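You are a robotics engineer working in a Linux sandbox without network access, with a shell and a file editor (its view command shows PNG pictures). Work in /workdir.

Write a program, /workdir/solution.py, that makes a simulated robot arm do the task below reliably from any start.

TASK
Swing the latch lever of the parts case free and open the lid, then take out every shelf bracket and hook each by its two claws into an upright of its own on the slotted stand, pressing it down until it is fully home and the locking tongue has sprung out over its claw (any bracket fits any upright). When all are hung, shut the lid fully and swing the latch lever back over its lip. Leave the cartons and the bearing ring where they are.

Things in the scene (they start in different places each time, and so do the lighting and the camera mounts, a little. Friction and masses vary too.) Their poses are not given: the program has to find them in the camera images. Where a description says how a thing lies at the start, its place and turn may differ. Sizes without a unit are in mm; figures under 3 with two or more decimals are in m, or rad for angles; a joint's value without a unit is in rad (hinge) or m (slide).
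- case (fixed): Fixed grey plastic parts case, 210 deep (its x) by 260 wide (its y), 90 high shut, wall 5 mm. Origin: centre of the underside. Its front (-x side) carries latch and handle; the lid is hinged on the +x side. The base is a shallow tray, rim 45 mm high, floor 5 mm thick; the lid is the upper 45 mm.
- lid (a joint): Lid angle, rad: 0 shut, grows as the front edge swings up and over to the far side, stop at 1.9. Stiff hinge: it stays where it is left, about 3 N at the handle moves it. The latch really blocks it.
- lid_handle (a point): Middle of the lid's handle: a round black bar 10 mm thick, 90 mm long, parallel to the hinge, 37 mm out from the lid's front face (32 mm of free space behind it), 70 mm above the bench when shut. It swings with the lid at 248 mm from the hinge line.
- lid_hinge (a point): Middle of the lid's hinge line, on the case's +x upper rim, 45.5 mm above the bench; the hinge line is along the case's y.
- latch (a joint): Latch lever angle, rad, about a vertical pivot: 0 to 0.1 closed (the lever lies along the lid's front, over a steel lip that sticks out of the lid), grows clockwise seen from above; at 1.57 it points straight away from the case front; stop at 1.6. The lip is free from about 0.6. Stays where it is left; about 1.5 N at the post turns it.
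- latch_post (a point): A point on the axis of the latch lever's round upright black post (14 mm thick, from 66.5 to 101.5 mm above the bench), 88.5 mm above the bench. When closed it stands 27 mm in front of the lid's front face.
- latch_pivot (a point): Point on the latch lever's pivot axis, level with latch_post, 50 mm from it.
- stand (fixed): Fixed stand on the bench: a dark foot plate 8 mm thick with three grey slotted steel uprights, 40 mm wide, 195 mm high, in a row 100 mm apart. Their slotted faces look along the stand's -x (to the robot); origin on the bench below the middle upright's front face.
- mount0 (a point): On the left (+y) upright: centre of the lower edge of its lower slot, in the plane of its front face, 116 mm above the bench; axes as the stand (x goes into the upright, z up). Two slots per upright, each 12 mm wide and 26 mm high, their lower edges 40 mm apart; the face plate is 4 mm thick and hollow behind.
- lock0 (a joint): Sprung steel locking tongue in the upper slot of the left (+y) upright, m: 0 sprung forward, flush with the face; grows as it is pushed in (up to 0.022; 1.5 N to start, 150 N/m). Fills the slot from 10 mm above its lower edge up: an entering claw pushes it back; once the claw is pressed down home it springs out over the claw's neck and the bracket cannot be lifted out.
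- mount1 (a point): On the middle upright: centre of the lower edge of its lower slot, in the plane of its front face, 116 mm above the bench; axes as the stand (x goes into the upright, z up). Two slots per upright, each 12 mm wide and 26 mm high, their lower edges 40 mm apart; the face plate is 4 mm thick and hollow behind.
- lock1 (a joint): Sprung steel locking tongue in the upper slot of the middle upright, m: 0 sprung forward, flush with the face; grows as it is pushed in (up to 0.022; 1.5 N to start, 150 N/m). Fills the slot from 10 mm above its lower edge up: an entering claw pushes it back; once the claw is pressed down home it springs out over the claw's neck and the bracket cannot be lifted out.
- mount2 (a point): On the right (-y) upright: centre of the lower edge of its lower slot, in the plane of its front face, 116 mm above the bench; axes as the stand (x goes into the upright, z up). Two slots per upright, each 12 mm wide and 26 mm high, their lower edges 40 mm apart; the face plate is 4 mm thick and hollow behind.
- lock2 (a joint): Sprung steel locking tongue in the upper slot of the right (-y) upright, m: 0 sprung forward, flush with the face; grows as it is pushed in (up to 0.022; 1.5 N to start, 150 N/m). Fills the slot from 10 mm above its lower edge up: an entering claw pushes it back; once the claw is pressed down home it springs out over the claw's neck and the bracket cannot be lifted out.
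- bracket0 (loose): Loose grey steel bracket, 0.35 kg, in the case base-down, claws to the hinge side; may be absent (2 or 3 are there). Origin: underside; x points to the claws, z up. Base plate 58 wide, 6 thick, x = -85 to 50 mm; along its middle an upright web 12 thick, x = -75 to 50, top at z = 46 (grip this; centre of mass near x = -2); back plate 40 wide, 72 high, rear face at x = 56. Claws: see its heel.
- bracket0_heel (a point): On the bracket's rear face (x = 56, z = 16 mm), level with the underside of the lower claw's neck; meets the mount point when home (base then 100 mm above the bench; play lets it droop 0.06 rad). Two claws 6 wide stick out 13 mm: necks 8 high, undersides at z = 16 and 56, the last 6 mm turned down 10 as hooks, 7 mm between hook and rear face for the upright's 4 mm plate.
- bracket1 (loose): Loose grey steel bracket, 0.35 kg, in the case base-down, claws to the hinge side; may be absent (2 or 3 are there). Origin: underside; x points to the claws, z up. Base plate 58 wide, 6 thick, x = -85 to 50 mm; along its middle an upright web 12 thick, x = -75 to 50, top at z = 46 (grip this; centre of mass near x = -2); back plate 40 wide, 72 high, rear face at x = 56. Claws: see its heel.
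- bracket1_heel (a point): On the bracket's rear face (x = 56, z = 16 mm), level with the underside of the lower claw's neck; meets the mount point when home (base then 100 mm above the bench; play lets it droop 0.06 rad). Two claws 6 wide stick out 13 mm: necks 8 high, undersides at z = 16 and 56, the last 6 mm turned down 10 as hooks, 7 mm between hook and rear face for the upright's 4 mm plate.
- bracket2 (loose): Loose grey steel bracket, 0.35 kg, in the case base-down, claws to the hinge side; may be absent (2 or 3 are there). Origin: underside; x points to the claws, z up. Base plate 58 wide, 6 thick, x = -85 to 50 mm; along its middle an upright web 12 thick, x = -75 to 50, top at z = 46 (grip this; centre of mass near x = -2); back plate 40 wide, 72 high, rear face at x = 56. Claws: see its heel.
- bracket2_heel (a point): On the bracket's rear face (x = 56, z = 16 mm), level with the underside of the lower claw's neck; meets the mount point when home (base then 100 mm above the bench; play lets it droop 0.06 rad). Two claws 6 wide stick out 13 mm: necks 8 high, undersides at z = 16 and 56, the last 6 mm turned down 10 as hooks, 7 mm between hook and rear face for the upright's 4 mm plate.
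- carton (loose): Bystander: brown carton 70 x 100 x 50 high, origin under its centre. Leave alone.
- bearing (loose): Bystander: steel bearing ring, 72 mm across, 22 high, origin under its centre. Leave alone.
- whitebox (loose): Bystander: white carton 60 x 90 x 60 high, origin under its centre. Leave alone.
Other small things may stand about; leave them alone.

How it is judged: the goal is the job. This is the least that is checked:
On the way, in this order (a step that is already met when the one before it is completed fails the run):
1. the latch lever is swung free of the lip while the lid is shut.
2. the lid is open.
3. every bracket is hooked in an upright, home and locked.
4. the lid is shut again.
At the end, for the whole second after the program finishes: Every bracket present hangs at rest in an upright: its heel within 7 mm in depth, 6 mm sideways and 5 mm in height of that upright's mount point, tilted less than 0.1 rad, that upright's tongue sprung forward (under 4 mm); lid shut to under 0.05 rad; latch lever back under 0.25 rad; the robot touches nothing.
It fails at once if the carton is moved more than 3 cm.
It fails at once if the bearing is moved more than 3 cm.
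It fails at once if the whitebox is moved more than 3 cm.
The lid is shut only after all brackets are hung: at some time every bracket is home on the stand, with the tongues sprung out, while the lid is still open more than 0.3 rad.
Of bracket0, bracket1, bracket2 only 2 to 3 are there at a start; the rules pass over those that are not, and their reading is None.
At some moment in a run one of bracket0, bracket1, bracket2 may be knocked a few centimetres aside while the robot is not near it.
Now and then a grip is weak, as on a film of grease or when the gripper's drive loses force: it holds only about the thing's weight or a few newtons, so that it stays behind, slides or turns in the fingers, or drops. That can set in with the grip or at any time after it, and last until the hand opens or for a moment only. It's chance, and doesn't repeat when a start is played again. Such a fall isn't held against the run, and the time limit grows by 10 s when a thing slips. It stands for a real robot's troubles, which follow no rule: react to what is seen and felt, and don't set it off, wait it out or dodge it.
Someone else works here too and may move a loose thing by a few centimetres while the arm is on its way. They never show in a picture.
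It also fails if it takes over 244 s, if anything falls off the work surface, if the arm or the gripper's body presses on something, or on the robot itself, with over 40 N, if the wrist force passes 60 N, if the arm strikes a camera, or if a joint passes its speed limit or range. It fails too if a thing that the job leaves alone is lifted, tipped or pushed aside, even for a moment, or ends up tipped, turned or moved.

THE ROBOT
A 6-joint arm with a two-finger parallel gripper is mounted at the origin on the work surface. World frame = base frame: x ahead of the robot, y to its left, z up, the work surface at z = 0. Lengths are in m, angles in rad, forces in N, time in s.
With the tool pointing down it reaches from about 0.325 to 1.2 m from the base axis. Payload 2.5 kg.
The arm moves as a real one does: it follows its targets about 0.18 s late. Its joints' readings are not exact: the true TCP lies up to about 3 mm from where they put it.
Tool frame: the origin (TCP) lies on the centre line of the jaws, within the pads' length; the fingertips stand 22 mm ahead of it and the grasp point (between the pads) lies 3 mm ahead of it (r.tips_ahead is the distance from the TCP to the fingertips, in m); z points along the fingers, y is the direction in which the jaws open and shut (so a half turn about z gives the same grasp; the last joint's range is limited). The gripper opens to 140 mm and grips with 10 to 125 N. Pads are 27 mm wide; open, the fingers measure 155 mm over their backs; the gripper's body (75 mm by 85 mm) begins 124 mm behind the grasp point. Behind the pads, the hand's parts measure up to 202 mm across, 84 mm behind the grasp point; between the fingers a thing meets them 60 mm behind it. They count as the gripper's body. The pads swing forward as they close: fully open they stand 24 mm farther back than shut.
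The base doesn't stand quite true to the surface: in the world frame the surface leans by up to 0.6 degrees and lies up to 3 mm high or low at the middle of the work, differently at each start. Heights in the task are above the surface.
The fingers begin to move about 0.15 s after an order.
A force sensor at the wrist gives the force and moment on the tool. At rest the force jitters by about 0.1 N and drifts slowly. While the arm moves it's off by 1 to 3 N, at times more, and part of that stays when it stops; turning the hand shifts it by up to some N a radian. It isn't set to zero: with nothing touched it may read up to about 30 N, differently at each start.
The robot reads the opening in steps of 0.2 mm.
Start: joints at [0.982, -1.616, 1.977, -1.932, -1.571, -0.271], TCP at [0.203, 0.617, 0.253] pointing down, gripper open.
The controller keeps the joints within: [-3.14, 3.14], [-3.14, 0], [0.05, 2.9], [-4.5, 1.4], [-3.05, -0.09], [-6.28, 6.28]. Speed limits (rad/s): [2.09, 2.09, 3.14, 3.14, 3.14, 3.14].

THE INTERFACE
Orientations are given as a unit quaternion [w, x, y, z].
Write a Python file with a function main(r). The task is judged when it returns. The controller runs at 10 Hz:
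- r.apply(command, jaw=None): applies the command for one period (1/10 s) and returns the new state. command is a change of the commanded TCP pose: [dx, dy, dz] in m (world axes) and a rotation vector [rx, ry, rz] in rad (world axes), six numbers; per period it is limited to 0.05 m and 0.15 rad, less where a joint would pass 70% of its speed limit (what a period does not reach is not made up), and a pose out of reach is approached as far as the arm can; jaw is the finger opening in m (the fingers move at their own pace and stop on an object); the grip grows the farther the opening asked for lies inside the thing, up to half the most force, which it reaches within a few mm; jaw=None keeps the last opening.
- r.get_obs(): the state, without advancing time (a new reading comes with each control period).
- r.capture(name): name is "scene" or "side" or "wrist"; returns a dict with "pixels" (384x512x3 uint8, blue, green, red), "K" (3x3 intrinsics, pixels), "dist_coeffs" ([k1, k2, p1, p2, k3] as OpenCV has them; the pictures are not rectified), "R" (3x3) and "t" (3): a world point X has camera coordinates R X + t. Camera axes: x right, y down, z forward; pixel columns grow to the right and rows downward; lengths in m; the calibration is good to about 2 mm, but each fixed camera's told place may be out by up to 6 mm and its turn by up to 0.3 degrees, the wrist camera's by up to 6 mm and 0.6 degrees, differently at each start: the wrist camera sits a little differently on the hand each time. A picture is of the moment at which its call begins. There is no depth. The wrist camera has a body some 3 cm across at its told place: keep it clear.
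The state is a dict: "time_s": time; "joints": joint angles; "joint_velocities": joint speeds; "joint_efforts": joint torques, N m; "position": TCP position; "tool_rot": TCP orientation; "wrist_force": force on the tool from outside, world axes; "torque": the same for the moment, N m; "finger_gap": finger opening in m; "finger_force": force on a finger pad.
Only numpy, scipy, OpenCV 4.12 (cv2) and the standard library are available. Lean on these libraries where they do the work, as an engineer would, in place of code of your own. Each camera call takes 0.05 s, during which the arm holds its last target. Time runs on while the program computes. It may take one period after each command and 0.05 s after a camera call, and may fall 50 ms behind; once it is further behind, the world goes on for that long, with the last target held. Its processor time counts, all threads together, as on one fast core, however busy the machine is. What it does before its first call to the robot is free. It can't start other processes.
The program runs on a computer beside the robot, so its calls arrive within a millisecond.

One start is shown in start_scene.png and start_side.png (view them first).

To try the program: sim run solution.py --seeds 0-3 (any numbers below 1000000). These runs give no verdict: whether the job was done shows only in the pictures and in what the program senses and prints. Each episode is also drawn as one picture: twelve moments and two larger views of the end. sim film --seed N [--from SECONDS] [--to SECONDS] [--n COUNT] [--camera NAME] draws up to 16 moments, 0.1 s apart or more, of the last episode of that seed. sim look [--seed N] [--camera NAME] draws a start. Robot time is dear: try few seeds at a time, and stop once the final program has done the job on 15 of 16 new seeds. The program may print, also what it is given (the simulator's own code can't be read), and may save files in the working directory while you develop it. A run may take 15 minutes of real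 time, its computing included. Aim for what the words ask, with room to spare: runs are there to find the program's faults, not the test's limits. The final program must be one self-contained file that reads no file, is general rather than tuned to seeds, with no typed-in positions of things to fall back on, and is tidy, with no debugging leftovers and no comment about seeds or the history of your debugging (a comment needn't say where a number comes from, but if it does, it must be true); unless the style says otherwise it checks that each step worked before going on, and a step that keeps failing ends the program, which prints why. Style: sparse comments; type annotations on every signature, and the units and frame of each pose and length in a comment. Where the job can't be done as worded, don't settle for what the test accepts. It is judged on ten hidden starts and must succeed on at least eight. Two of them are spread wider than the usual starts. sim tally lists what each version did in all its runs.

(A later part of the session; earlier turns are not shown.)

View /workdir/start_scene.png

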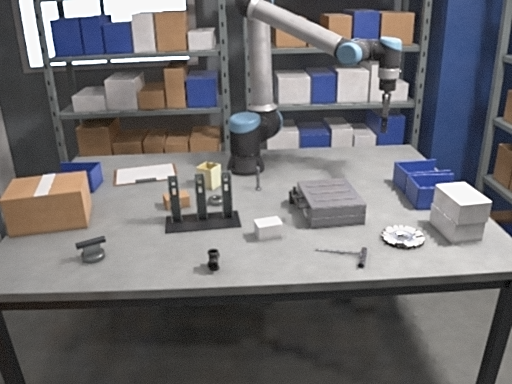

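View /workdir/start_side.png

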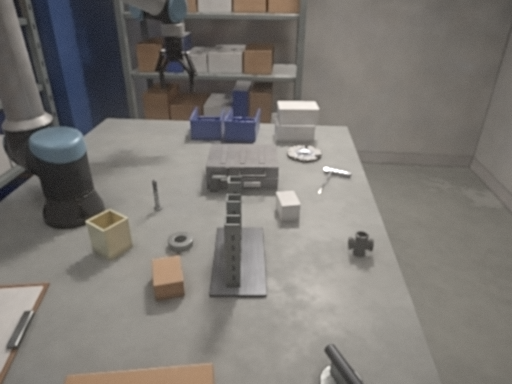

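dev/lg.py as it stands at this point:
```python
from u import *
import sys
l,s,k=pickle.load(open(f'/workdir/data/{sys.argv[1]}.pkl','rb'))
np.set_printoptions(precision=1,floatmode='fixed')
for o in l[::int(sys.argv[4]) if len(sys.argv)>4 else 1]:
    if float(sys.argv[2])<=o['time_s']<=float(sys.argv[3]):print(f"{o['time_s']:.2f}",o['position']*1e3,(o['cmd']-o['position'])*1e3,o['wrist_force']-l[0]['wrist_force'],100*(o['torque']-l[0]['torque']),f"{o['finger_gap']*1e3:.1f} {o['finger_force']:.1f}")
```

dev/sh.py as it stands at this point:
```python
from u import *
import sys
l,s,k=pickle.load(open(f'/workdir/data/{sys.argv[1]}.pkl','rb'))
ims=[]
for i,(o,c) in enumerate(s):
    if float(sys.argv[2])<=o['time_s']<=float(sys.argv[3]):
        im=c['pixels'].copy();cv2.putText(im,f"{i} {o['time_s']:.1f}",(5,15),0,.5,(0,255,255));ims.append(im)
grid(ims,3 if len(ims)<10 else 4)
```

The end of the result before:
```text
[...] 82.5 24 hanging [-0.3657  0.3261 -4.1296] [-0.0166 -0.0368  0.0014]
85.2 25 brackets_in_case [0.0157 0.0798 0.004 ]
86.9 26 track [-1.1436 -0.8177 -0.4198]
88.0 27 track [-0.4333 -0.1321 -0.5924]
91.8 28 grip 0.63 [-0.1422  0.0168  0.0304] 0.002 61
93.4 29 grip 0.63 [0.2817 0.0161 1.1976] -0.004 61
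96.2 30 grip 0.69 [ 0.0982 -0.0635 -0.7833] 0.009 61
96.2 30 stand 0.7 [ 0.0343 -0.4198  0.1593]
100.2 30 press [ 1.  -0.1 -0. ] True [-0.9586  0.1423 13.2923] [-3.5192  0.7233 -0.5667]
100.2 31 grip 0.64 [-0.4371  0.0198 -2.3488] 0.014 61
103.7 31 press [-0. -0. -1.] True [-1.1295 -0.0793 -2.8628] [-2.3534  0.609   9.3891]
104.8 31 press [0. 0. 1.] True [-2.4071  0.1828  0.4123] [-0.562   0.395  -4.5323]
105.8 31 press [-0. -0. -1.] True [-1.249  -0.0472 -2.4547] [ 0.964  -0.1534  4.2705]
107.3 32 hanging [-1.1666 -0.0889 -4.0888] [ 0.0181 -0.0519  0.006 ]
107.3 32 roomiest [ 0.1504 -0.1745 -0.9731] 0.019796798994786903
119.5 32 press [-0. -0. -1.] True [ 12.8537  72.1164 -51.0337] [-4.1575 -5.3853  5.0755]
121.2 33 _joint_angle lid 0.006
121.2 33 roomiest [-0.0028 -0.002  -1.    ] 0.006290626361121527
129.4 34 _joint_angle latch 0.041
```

View /workdir/pics/film_5_4.png

```bash
cd /workdir; python3 dev/lg.py 94ba 38.8 41.5;python3 dev/lg.py 94ba 47.5 56.2; python3 dev/lg.py 94ba 118.3 120; grep ' bracket ' data/94ba.txt | awk '{printf "%s:%s ",$2,$4}'; python3 dev/sh.py 94ba 95 130
```

View /workdir/m.png

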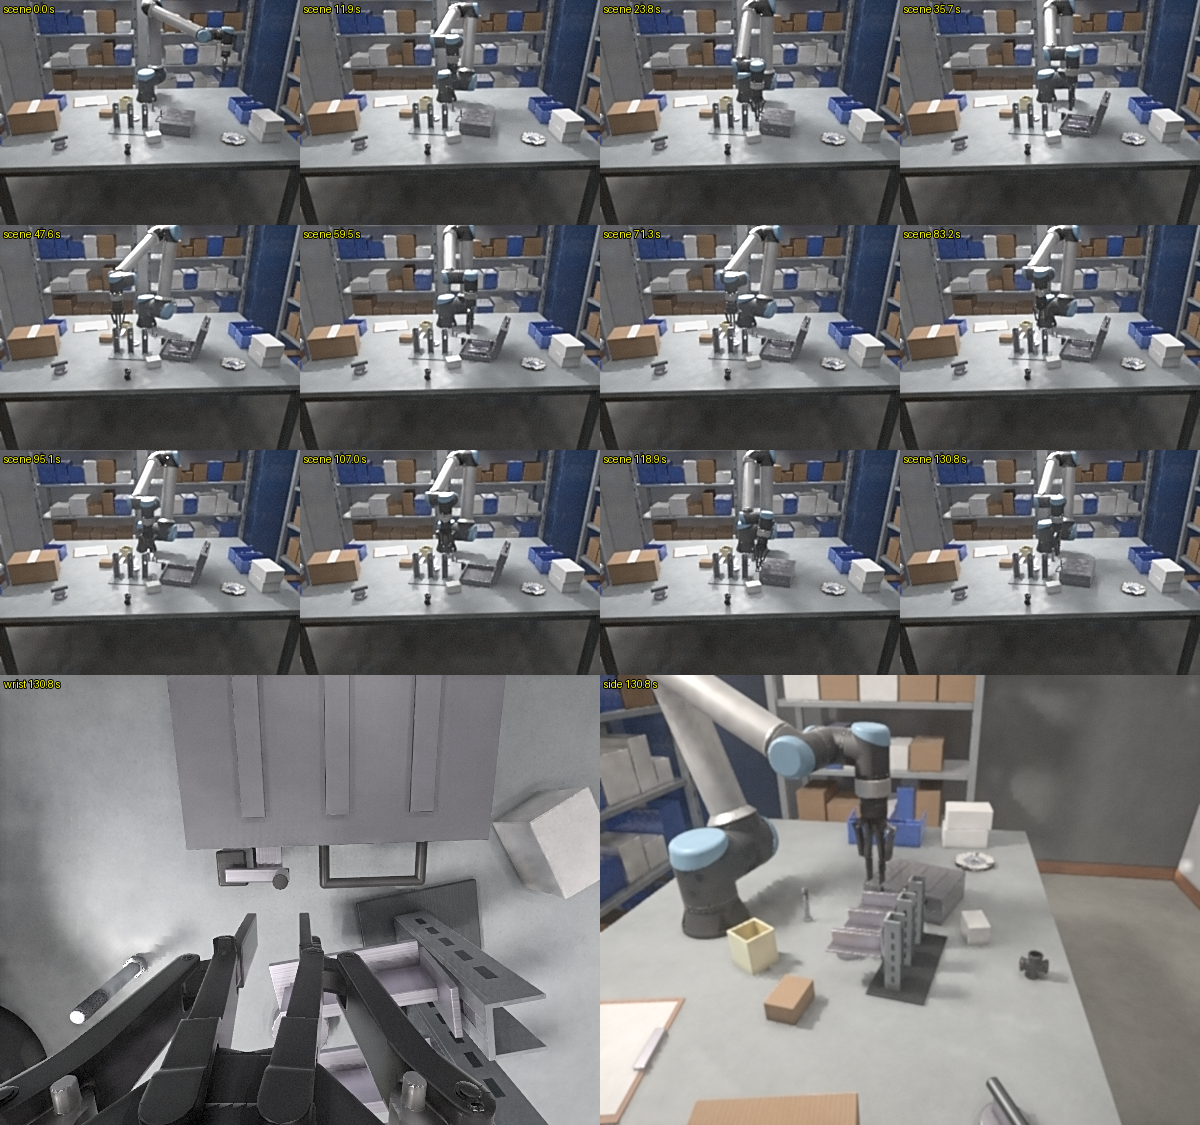

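```text
38.87 [566.6 216.1  49.0] [ 0.0 -0.1 -7.1] [-0.5 -0.5 -0.6] [-7.9 -6.1 -1.0] 32.0 0.0
38.97 [566.6 216.0  44.8] [ 0.0 -0.0 -5.3] [-0.0 -0.5 -0.3] [-8.3 -6.9 -1.6] 32.0 0.0
39.07 [566.6 216.0  41.7] [ 0.1 -0.0 -3.4] [-0.1 -0.6 -0.3] [-7.8 -7.2 -1.4] 32.0 0.0
39.17 [566.6 216.0  39.7] [ 0.0 -0.0 -1.4] [ 0.4 -0.2 -0.3] [-7.9 -6.8 -0.9] 32.0 0.0
39.27 [566.6 216.0  38.7] [ 0.1  0.0 -0.4] [ 0.2 -0.2 -0.3] [-7.9 -7.1 -1.1] 32.0 0.0
39.37 [566.7 216.0  38.5] [ 0.0  0.0 -0.1] [ 0.3 -0.3 -0.1] [-8.0 -6.6 -1.3] 32.0 0.0
39.47 [566.7 216.0  38.4] [ 0.0 -0.0 -0.0] [ 0.2 -0.3 -0.2] [-8.0 -6.7 -1.7] 32.0 0.0
39.57 [566.7 216.0  38.3] [ 0.0  0.0 -0.0] [ 0.2 -0.4 -0.2] [-6.9 -6.5 -0.3] 22.0 0.0
39.67 [566.7 216.0  38.4] [-0.0  0.0 -0.0] [ 0.8 -0.5 -0.5] [-14.1 -24.2  -0.5] 13.1 0.3
39.77 [566.7 216.0  38.3] [-0.0  0.0 -0.0] [ 0.7 -0.4 -0.4] [-12.1 -22.5  -0.5] 13.1 0.2
39.87 [566.7 216.0  38.3] [-0.0  0.0 -0.0] [ 0.6 -0.5 -0.5] [-12.4 -21.0  -0.9] 13.1 0.2
39.97 [566.8 216.0  38.4] [-0.1 -0.0 -0.1] [-0.2 -0.4  1.8] [-5.8 24.1  0.5] 11.3 22.5
40.07 [566.8 216.0  38.5] [-0.1 -0.0 -0.1] [-0.1 -0.5  2.0] [-10.1  16.7   0.5] 11.3 22.7
40.17 [566.8 216.0  38.4] [-0.1 -0.0 -0.1] [ 0.0 -0.4  1.9] [-9.0 16.4  0.2] 11.3 22.7
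40.27 [567.0 216.0  38.6] [-0.3 -0.0 -0.2] [ 0.6 -0.4  2.0] [-8.5 -3.8 -1.3] 10.2 61.1
40.37 [567.0 216.0  38.6] [-0.3 -0.0 -0.2] [ 0.5 -0.6  2.9] [-10.0  -1.4  -0.9] 10.2 61.3
40.47 [566.9 216.0  38.6] [-0.3 -0.0  0.6] [ 1.3 -0.3  1.0] [ -0.4 -32.8  -1.1] 10.2 61.1
40.57 [566.6 216.0  38.7] [0.1 0.0 2.1] [ 0.3 -0.4 -4.5] [-8.9 -6.4 -0.8] 10.2 60.7
40.67 [566.3 216.0  39.6] [0.4 0.0 3.8] [ 0.4 -0.3 -4.6] [-7.5 -6.4 -1.1] 10.2 60.7
40.77 [566.3 216.0  41.4] [0.4 0.0 4.4] [ 0.5 -0.3 -4.5] [-8.4 -7.2 -0.5] 10.2 60.7
40.87 [566.3 216.0  43.7] [0.4 0.0 3.8] [ 0.5 -0.4 -4.4] [-7.6 -6.9 -1.2] 10.2 60.7
40.97 [566.3 216.0  45.7] [0.3 0.0 2.6] [ 0.2  0.0 -4.2] [-7.4 -5.9 -1.1] 10.2 60.7
41.07 [566.4 216.0  47.1] [0.3 0.0 1.2] [ 0.1 -0.3 -4.6] [-7.2 -5.8 -1.3] 10.2 60.7
41.17 [566.4 216.0  47.7] [0.3 0.0 0.6] [ 0.1 -0.2 -4.4] [-7.3 -6.3 -1.2] 10.2 60.7
41.27 [566.3 216.0  47.9] [0.4 0.0 0.4] [ 0.2 -0.5 -4.5] [-7.8 -5.8 -0.4] 10.2 60.7
41.37 [566.3 216.0  48.0] [0.4 0.0 0.3] [ 0.3 -0.4 -4.5] [-8.0 -6.1 -1.5] 10.2 60.7
47.52 [ 475.8 -203.2  149.7] [ 1.4 -0.4  0.3] [-1.5  1.3 -4.4] [-0.4 43.0  3.4] 10.2 60.7
47.62 [ 476.4 -203.3  149.7] [ 1.5 -0.4  0.4] [-1.2  1.4 -4.1] [ 0.0 36.7  2.8] 10.2 60.7
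47.72 [ 477.1 -203.4  149.7] [ 1.6 -0.4  0.4] [-1.4  1.3 -4.2] [-0.0 39.0  2.6] 10.2 60.7
47.82 [ 477.7 -203.5  149.6] [ 1.6 -0.4  0.4] [-1.3  1.4 -4.0] [ 0.1 42.5  2.1] 10.2 60.7
47.92 [ 478.4 -203.6  149.6] [ 1.6 -0.4  0.4] [-1.4  1.7 -3.8] [ 2.6 46.3  2.4] 10.2 60.7
48.02 [ 479.1 -203.7  149.6] [ 1.6 -0.4  0.4] [-1.5  1.5 -3.9] [ 0.8 48.0  2.4] 10.2 60.7
48.12 [ 479.8 -203.8  149.6] [ 1.6 -0.5  0.4] [-1.6  1.6 -3.8] [ 1.3 50.4  1.9] 10.2 60.7
48.22 [ 480.4 -203.9  149.6] [ 1.6 -0.4  0.4] [-1.8  1.4 -3.9] [ 0.8 54.3  1.5] 10.2 60.7
48.32 [ 481.1 -204.0  149.6] [ 1.6 -0.4  0.4] [-1.9  1.3 -4.0] [ 1.0 57.2  1.8] 10.2 60.7
48.42 [ 481.8 -204.1  149.6] [ 1.6 -0.5  0.4] [-1.6  1.5 -3.7] [ 0.5 59.7  1.5] 10.2 60.7
48.52 [ 482.5 -204.2  149.6] [ 1.6 -0.4  0.4] [-1.7  1.5 -3.9] [ 1.4 62.7  2.3] 10.2 60.7
48.62 [ 483.1 -204.3  149.6] [ 1.6 -0.4  0.4] [-2.3  1.6 -3.8] [ 0.5 66.9  1.3] 10.2 60.7
48.72 [ 483.8 -204.4  149.6] [ 1.6 -0.4  0.4] [-2.3  1.4 -4.1] [ 2.9 68.8  1.6] 10.2 60.7
48.82 [ 484.5 -204.5  149.6] [ 1.6 -0.5  0.5] [-2.3  1.6 -3.8] [ 2.7 70.8  2.1] 10.2 60.7
48.92 [ 485.2 -204.6  149.6] [ 1.6 -0.5  0.5] [-2.3  1.6 -3.8] [ 2.4 75.1  1.4] 10.2 60.7
49.02 [ 485.8 -204.7  149.6] [ 1.6 -0.5  0.5] [-2.6  1.3 -3.8] [ 2.0 77.7  1.3] 10.2 60.7
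49.12 [ 486.5 -204.8  149.6] [ 1.7 -0.5  0.5] [-2.6  1.7 -3.9] [ 3.2 80.6  1.5] 10.2 60.7
49.22 [ 487.2 -204.9  149.6] [ 1.7 -0.5  0.5] [-2.7  1.6 -3.7] [ 2.6 83.8  1.1] 10.2 60.7
49.32 [ 487.9 -205.0  149.6] [ 1.7 -0.5  0.5] [-2.9  1.5 -3.6] [ 3.2 87.2  0.7] 10.2 60.7
49.42 [ 488.5 -205.1  149.5] [ 1.7 -0.5  0.5] [-2.9  1.6 -3.3] [ 4.0 90.5  1.5] 10.2 60.7
49.52 [ 488.8 -205.0  149.3] [ 2.1 -0.6  0.7] [-11.0   2.0  -1.9] [ 25.3 365.1  11.2] 10.2 61.0
49.62 [ 488.9 -205.0  149.0] [-0.1 -0.3  1.0] [-15.0   2.6  -1.3] [ 40.4 489.3  15.1] 10.2 61.1
49.72 [ 488.6 -204.9  149.1] [ 0.1 -0.4  0.9] [-4.4  1.7 -5.5] [ 10.2 150.6   3.5] 10.2 60.7
49.82 [ 488.5 -204.9  149.4] [ 0.3 -0.4  0.7] [-2.9  1.9 -5.0] [14.5 98.3  3.5] 10.2 60.7
49.97 [ 488.2 -204.9  149.4] [ 0.1 -0.3  0.6] [-2.8  1.8 -4.9] [14.6 95.8  3.1] 10.2 60.7
50.07 [ 487.9 -204.9  149.4] [-0.2 -0.3  0.6] [-2.8  1.6 -5.0] [13.4 95.0  4.2] 10.2 60.7
50.17 [ 487.5 -204.8  149.4] [ 0.2 -0.4  0.6] [-2.7  1.6 -5.2] [12.7 94.1  3.6] 10.2 60.7
50.27 [ 487.3 -204.8  149.4] [ 0.5 -0.4  0.6] [-2.7  1.7 -5.2] [12.9 93.5  3.7] 10.2 60.7
50.37 [ 487.2 -204.8  149.4] [ 0.5 -0.4 -0.1] [-2.7  1.9 -5.0] [16.1 92.2  5.2] 10.2 60.7
50.47 [ 487.3 -204.8  149.1] [ 0.5 -0.4 -0.5] [-2.7  1.8 -3.7] [13.9 82.3  4.3] 10.2 60.9
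50.57 [ 487.3 -204.9  148.6] [ 0.5 -0.3 -0.7] [-2.5  1.7 -3.8] [ 9.3 83.4  3.1] 10.2 60.9
50.67 [ 487.3 -204.9  147.9] [ 0.5 -0.3 -0.7] [-2.5  1.6 -3.9] [ 9.9 82.6  3.5] 10.2 60.9
50.77 [ 487.3 -204.9  147.3] [ 0.5 -0.3 -0.7] [-2.6  1.6 -3.8] [ 9.3 83.2  3.2] 10.2 60.9
50.87 [ 487.3 -204.9  146.6] [ 0.5 -0.3 -0.7] [-2.6  1.7 -3.8] [ 9.9 82.2  3.2] 10.2 60.9
50.97 [ 487.3 -204.9  145.9] [ 0.5 -0.3 -0.7] [-2.6  1.7 -4.0] [ 9.1 82.2  2.6] 10.2 60.9
51.07 [ 487.3 -204.9  145.2] [ 0.5 -0.3 -0.7] [-2.5  1.6 -3.7] [10.1 82.2  3.4] 10.2 60.9
51.17 [ 487.3 -204.9  144.5] [ 0.5 -0.3 -0.7] [-2.4  1.9 -3.7] [10.1 82.7  2.9] 10.2 60.9
51.27 [ 487.3 -204.9  143.8] [ 0.5 -0.3 -0.7] [-2.6  2.0 -3.9] [ 9.4 82.0  2.7] 10.2 60.9
51.37 [ 487.3 -204.9  143.1] [ 0.5 -0.3 -0.7] [-2.6  1.9 -3.6] [ 9.6 82.1  2.9] 10.2 60.9
51.47 [ 487.3 -204.9  142.4] [ 0.5 -0.3 -0.7] [-2.6  2.0 -3.7] [ 9.9 81.7  2.9] 10.2 60.9
51.57 [ 487.3 -204.9  141.7] [ 0.5 -0.3 -0.7] [-2.6  1.7 -3.6] [ 9.8 81.1  3.4] 10.2 60.9
51.67 [ 487.2 -204.9  141.0] [ 0.5 -0.3 -0.7] [-2.6  1.8 -3.7] [ 8.5 81.1  2.7] 10.2 60.9
51.77 [ 487.3 -204.9  140.3] [ 0.5 -0.3 -0.7] [-2.6  1.7 -3.5] [ 8.8 81.7  3.0] 10.2 60.9
51.87 [ 487.2 -204.9  139.6] [ 0.5 -0.3 -0.7] [-2.6  1.7 -3.5] [ 8.0 81.9  2.9] 10.2 60.9
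51.97 [ 487.2 -204.9  138.9] [ 0.5 -0.3 -0.7] [-2.7  1.8 -3.6] [ 9.4 81.3  3.0] 10.2 60.9
52.07 [ 487.2 -204.9  138.2] [ 0.5 -0.3 -0.7] [-2.5  1.7 -3.4] [ 8.7 81.1  3.2] 10.2 60.9
52.17 [ 487.2 -204.9  137.5] [ 0.5 -0.3 -0.7] [-2.5  1.7 -3.8] [ 9.2 80.6  3.3] 10.2 60.9
52.27 [ 487.2 -204.9  136.8] [ 0.5 -0.3 -0.7] [-2.6  1.7 -3.6] [ 9.1 79.0  3.0] 10.2 60.9
52.37 [ 487.4 -204.9  136.2] [ 0.3 -0.3 -0.9] [ 0.5  0.9 -4.3] [ -5.3 -13.0   3.0] 10.2 60.8
52.47 [ 487.4 -205.0  135.5] [ 0.3 -0.2 -0.9] [ 0.4  1.3 -4.4] [ -4.8 -10.5   3.5] 10.2 60.8
52.57 [ 487.4 -205.0  134.8] [ 0.3 -0.2 -0.9] [ 0.3  1.2 -4.5] [ -4.2 -10.9   3.0] 10.2 60.8
52.67 [ 487.5 -205.0  134.1] [ 0.2 -0.2 -0.9] [ 0.1  1.6 -2.0] [  4.6 -12.4   4.8] 10.2 61.1
52.77 [ 487.7 -205.2  133.7] [-0.0 -0.0 -1.2] [-0.8  2.0  2.5] [ 17.2 -11.6   6.5] 10.2 61.6
52.87 [ 487.9 -205.4  133.4] [-0.2  0.2 -1.5] [-1.7  2.6  6.7] [30.6 -7.1  9.1] 10.2 62.1
52.97 [ 487.9 -205.5  133.0] [-0.2  0.3 -1.8] [-12.1   6.8  20.9] [170.0 314.0  20.2] 10.2 63.8
53.07 [ 487.8 -205.6  132.6] [-0.1  0.4  0.4] [-17.5   8.4  27.1] [228.6 467.6  20.6] 10.2 64.6
53.17 [ 487.8 -205.5  132.9] [-0.1  0.3  0.1] [-8.6  4.7 14.2] [100.9 205.9  13.3] 10.2 63.1
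53.27 [ 487.9 -205.5  133.2] [-0.2  0.3 -0.2] [-3.9  2.9  7.9] [39.9 66.3  8.2] 10.2 62.4
53.37 [ 487.9 -205.4  133.3] [-0.2  0.2  0.3] [-1.7  2.0  5.6] [16.9  6.2  6.6] 10.2 62.1
53.47 [ 487.9 -205.4  133.6] [-0.2  0.2  0.7] [0.8 1.1 1.6] [-14.4 -52.1   2.4] 10.2 61.6
53.57 [ 487.8 -205.3  134.0] [-0.1  0.1  1.1] [ 0.9  0.8 -2.0] [-15.4 -37.2   1.9] 10.2 61.2
53.67 [ 487.5 -205.0  134.3] [ 0.2 -0.2  1.5] [ 0.5  1.2 -4.4] [-2.8 -9.7  2.9] 10.2 60.9
53.77 [ 487.5 -205.0  134.9] [ 0.3 -0.2  1.6] [ 0.5  1.2 -4.8] [ -3.7 -10.6   2.8] 10.2 60.9
53.87 [ 487.4 -205.0  135.6] [ 0.3 -0.2  1.6] [ 0.4  1.3 -4.4] [ -4.0 -10.5   2.7] 10.2 60.9
53.97 [ 487.5 -205.0  136.3] [ 0.3 -0.2  1.6] [ 0.6  1.3 -4.9] [-3.3 -2.0  3.1] 10.2 60.9
54.07 [ 487.3 -204.8  136.8] [ 0.5 -0.4  1.8] [ 1.4  0.4 -9.5] [-23.1  -2.6  -1.0] 10.2 60.7
54.17 [ 487.1 -204.7  137.2] [ 0.7 -0.5  2.1] [  1.6  -0.1 -13.1] [-35.0   7.0  -2.8] 10.2 60.6
54.27 [ 486.9 -204.6  137.5] [ 0.8 -0.6 -0.3] [  1.8   0.1 -15.5] [-29.8  24.0  -3.1] 10.2 60.6
54.37 [ 486.9 -204.6  137.1] [ 0.8 -0.6  0.1] [  1.3   0.7 -11.4] [-15.2   5.7   0.6] 10.2 61.1
54.47 [ 487.1 -204.7  136.7] [ 0.6 -0.5  0.5] [ 0.0  1.5 -8.2] [ 8.2 27.0  4.4] 10.2 61.5
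54.57 [ 487.2 -204.7  136.6] [ 0.6 -0.5 -0.1] [ 0.1  1.6 -7.3] [ 9.8 19.6  5.1] 10.2 61.6
54.67 [ 487.3 -204.8  136.3] [ 0.4 -0.4 -0.5] [ 0.3  1.5 -5.2] [-0.6 -4.0  3.8] 10.2 61.9
54.77 [ 487.5 -205.0  136.0] [ 0.2 -0.2 -0.8] [ 0.3  1.4 -4.4] [ -4.6 -11.6   3.3] 10.2 61.9
54.87 [ 487.4 -205.0  135.3] [ 0.3 -0.2 -0.9] [ 0.3  1.2 -4.3] [ -3.6 -10.6   2.8] 10.2 61.9
54.97 [ 487.4 -205.0  134.6] [ 0.2 -0.2 -0.9] [ 0.2  1.3 -4.3] [ -3.4 -10.2   2.9] 10.2 61.9
55.07 [ 487.5 -205.0  134.0] [ 0.2 -0.2 -0.9] [-0.1  1.7 -1.3] [  6.0 -11.3   4.6] 10.2 62.3
55.17 [ 487.7 -205.2  133.6] [-0.0  0.0 -1.3] [-0.7  2.3  2.8] [19.0 -9.7  7.3] 10.2 62.8
55.27 [ 487.9 -205.4  133.3] [-0.2  0.2  0.3] [-3.0  3.0  7.5] [41.9 35.8 11.6] 10.2 63.4
55.37 [ 488.0 -205.4  133.5] [-0.3  0.2  0.1] [-0.3  1.9  3.4] [ 14.2 -35.5   6.7] 10.2 63.0
55.47 [ 487.9 -205.3  133.7] [-0.2  0.1 -0.1] [0.9 1.2 1.0] [-11.3 -62.6   3.7] 10.2 62.7
55.57 [ 487.9 -205.3  133.7] [-0.2  0.1 -0.1] [1.4 1.1 0.4] [-17.6 -70.2   1.7] 10.2 62.6
55.67 [ 487.8 -205.3  133.7] [-0.1  0.0 -0.1] [ 0.4  1.3 -0.3] [ -3.3 -10.5   3.1] 20.0 0.0
55.77 [ 487.7 -205.2  133.6] [-0.0  0.0 -0.0] [ 0.6  1.2 -0.2] [ -3.7 -11.9   2.7] 32.0 0.0
55.87 [ 487.7 -205.2  133.6] [-0.0 -0.0 -0.0] [ 0.6  1.2 -0.3] [ -4.0 -11.5   3.0] 32.0 0.0
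55.97 [ 487.7 -205.2  133.7] [ 0.0 -0.0  3.6] [ 0.5  0.9 -0.6] [ -4.0 -11.2   3.1] 32.0 0.0
56.07 [ 487.6 -205.1  135.6] [ 0.1 -0.0  9.3] [ 0.7  1.5 -0.9] [ -3.3 -11.4   3.2] 32.0 0.0
56.17 [ 487.6 -205.1  140.5] [ 0.2 -0.1 15.6] [ 0.6  1.8 -1.0] [ -4.3 -11.7   3.2] 32.0 0.0
118.35 [540.7  72.3  78.2] [-0.1 -0.1 -0.8] [0.4 1.9 0.7] [66.3 19.4  1.0] 9.3 10.7
118.45 [540.7  72.3  77.9] [-0.1 -0.0 -1.1] [0.4 1.4 0.5] [47.2 24.9 -2.5] 9.3 10.7
118.55 [540.7  72.2  77.3] [-0.1  0.0 -1.3] [0.2 0.9 0.5] [25.0 29.1 -7.4] 9.3 10.7
118.65 [540.6  72.2  76.6] [-0.1  0.1 -1.3] [-0.4  0.2  0.7] [ -2.0  38.2 -12.3] 9.3 10.7
118.75 [540.6  72.1  75.9] [-0.1  0.1 -1.3] [-0.3 -0.6  1.0] [-27.8  44.7 -16.9] 9.3 10.7
118.85 [540.6  72.1  75.2] [-0.0  0.2 -1.3] [-0.5 -1.3  1.3] [-54.1  52.4 -23.2] 9.3 10.7
118.95 [540.6  72.0  74.6] [-0.0  0.2 -1.3] [-0.6 -2.1  0.9] [-75.3  59.9 -27.8] 9.3 10.7
119.05 [540.5  72.0  73.9] [-0.0  0.3 -1.3] [-0.9 -2.8  0.9] [-100.9   67.1  -32.8] 9.3 10.8
119.15 [540.5  71.9  73.2] [ 0.0  0.3 -1.3] [-1.1 -3.6  0.9] [-124.2   73.3  -37.2] 9.3 10.8
119.25 [540.6  71.9  72.6] [-0.1  0.4 -1.4] [-6.0 -3.1  9.3] [-163.0  183.8  -62.2] 9.5 11.6
119.35 [540.7  71.8  72.3] [-0.2  0.5  0.3] [-12.0  -2.1  18.9] [-192.9  337.2  -93.5] 9.5 12.5
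119.45 [540.7  71.8  72.5] [-0.1  0.4  0.1] [-7.7 -3.2 10.7] [-176.1  240.0  -75.0] 9.5 11.7
119.55 [540.6  71.8  72.6] [-0.0  0.4 -0.0] [-3.7 -3.9  4.5] [-163.8  138.2  -54.3] 9.3 11.1
119.65 [540.5  71.8  72.7] [-0.0  0.4 -0.1] [-2.3 -4.0  2.7] [-157.1  105.9  -47.7] 9.3 11.0
119.75 [540.5  72.1  72.6] [-0.0  0.1 -0.0] [ 0.8  1.6 -0.6] [40.1 25.6  0.9] 19.3 0.0
119.85 [540.5  72.2  72.6] [-0.0  0.0 -0.0] [ 0.7  1.5 -0.5] [39.1 26.3 -0.3] 32.0 0.0
119.95 [540.5  72.2  72.6] [-0.0  0.0 -0.0] [ 0.5  1.5 -0.5] [38.6 26.1  0.1] 32.0 0.0
9:0.75 9:0.76 9:0.8 9:0.56 9:0.52 9:0.36 9:0.43 9:0.47 9:0.41 9:0.31 10:0.67 10:0.67 10:0.57 10:0.46 11:0.64 11:0.64 11:0.58 11:0.18 16:0.72 16:0.62 17:0.75 17:0.78 17:0.58 17:0.53 17:0.42 17:0.31 17:0.25 17:0.19 17:0.29 17:0.1 18:0.68 18:0.68 18:0.5 18:0.4 19:0.68 19:0.68 19:0.49 19:0.46 24:0.71 24:0.54 25:0.75 25:0.58 25:0.54 25:0.41 25:0.28 25:0.27 25:0.25 25:0.29 25:0.34 25:0.34 26:0.76 26:0.76 26:0.34 26:0.38 27:0.71 27:0.71 27:0.42 27:0.44 32:0.63 32:0.54
```

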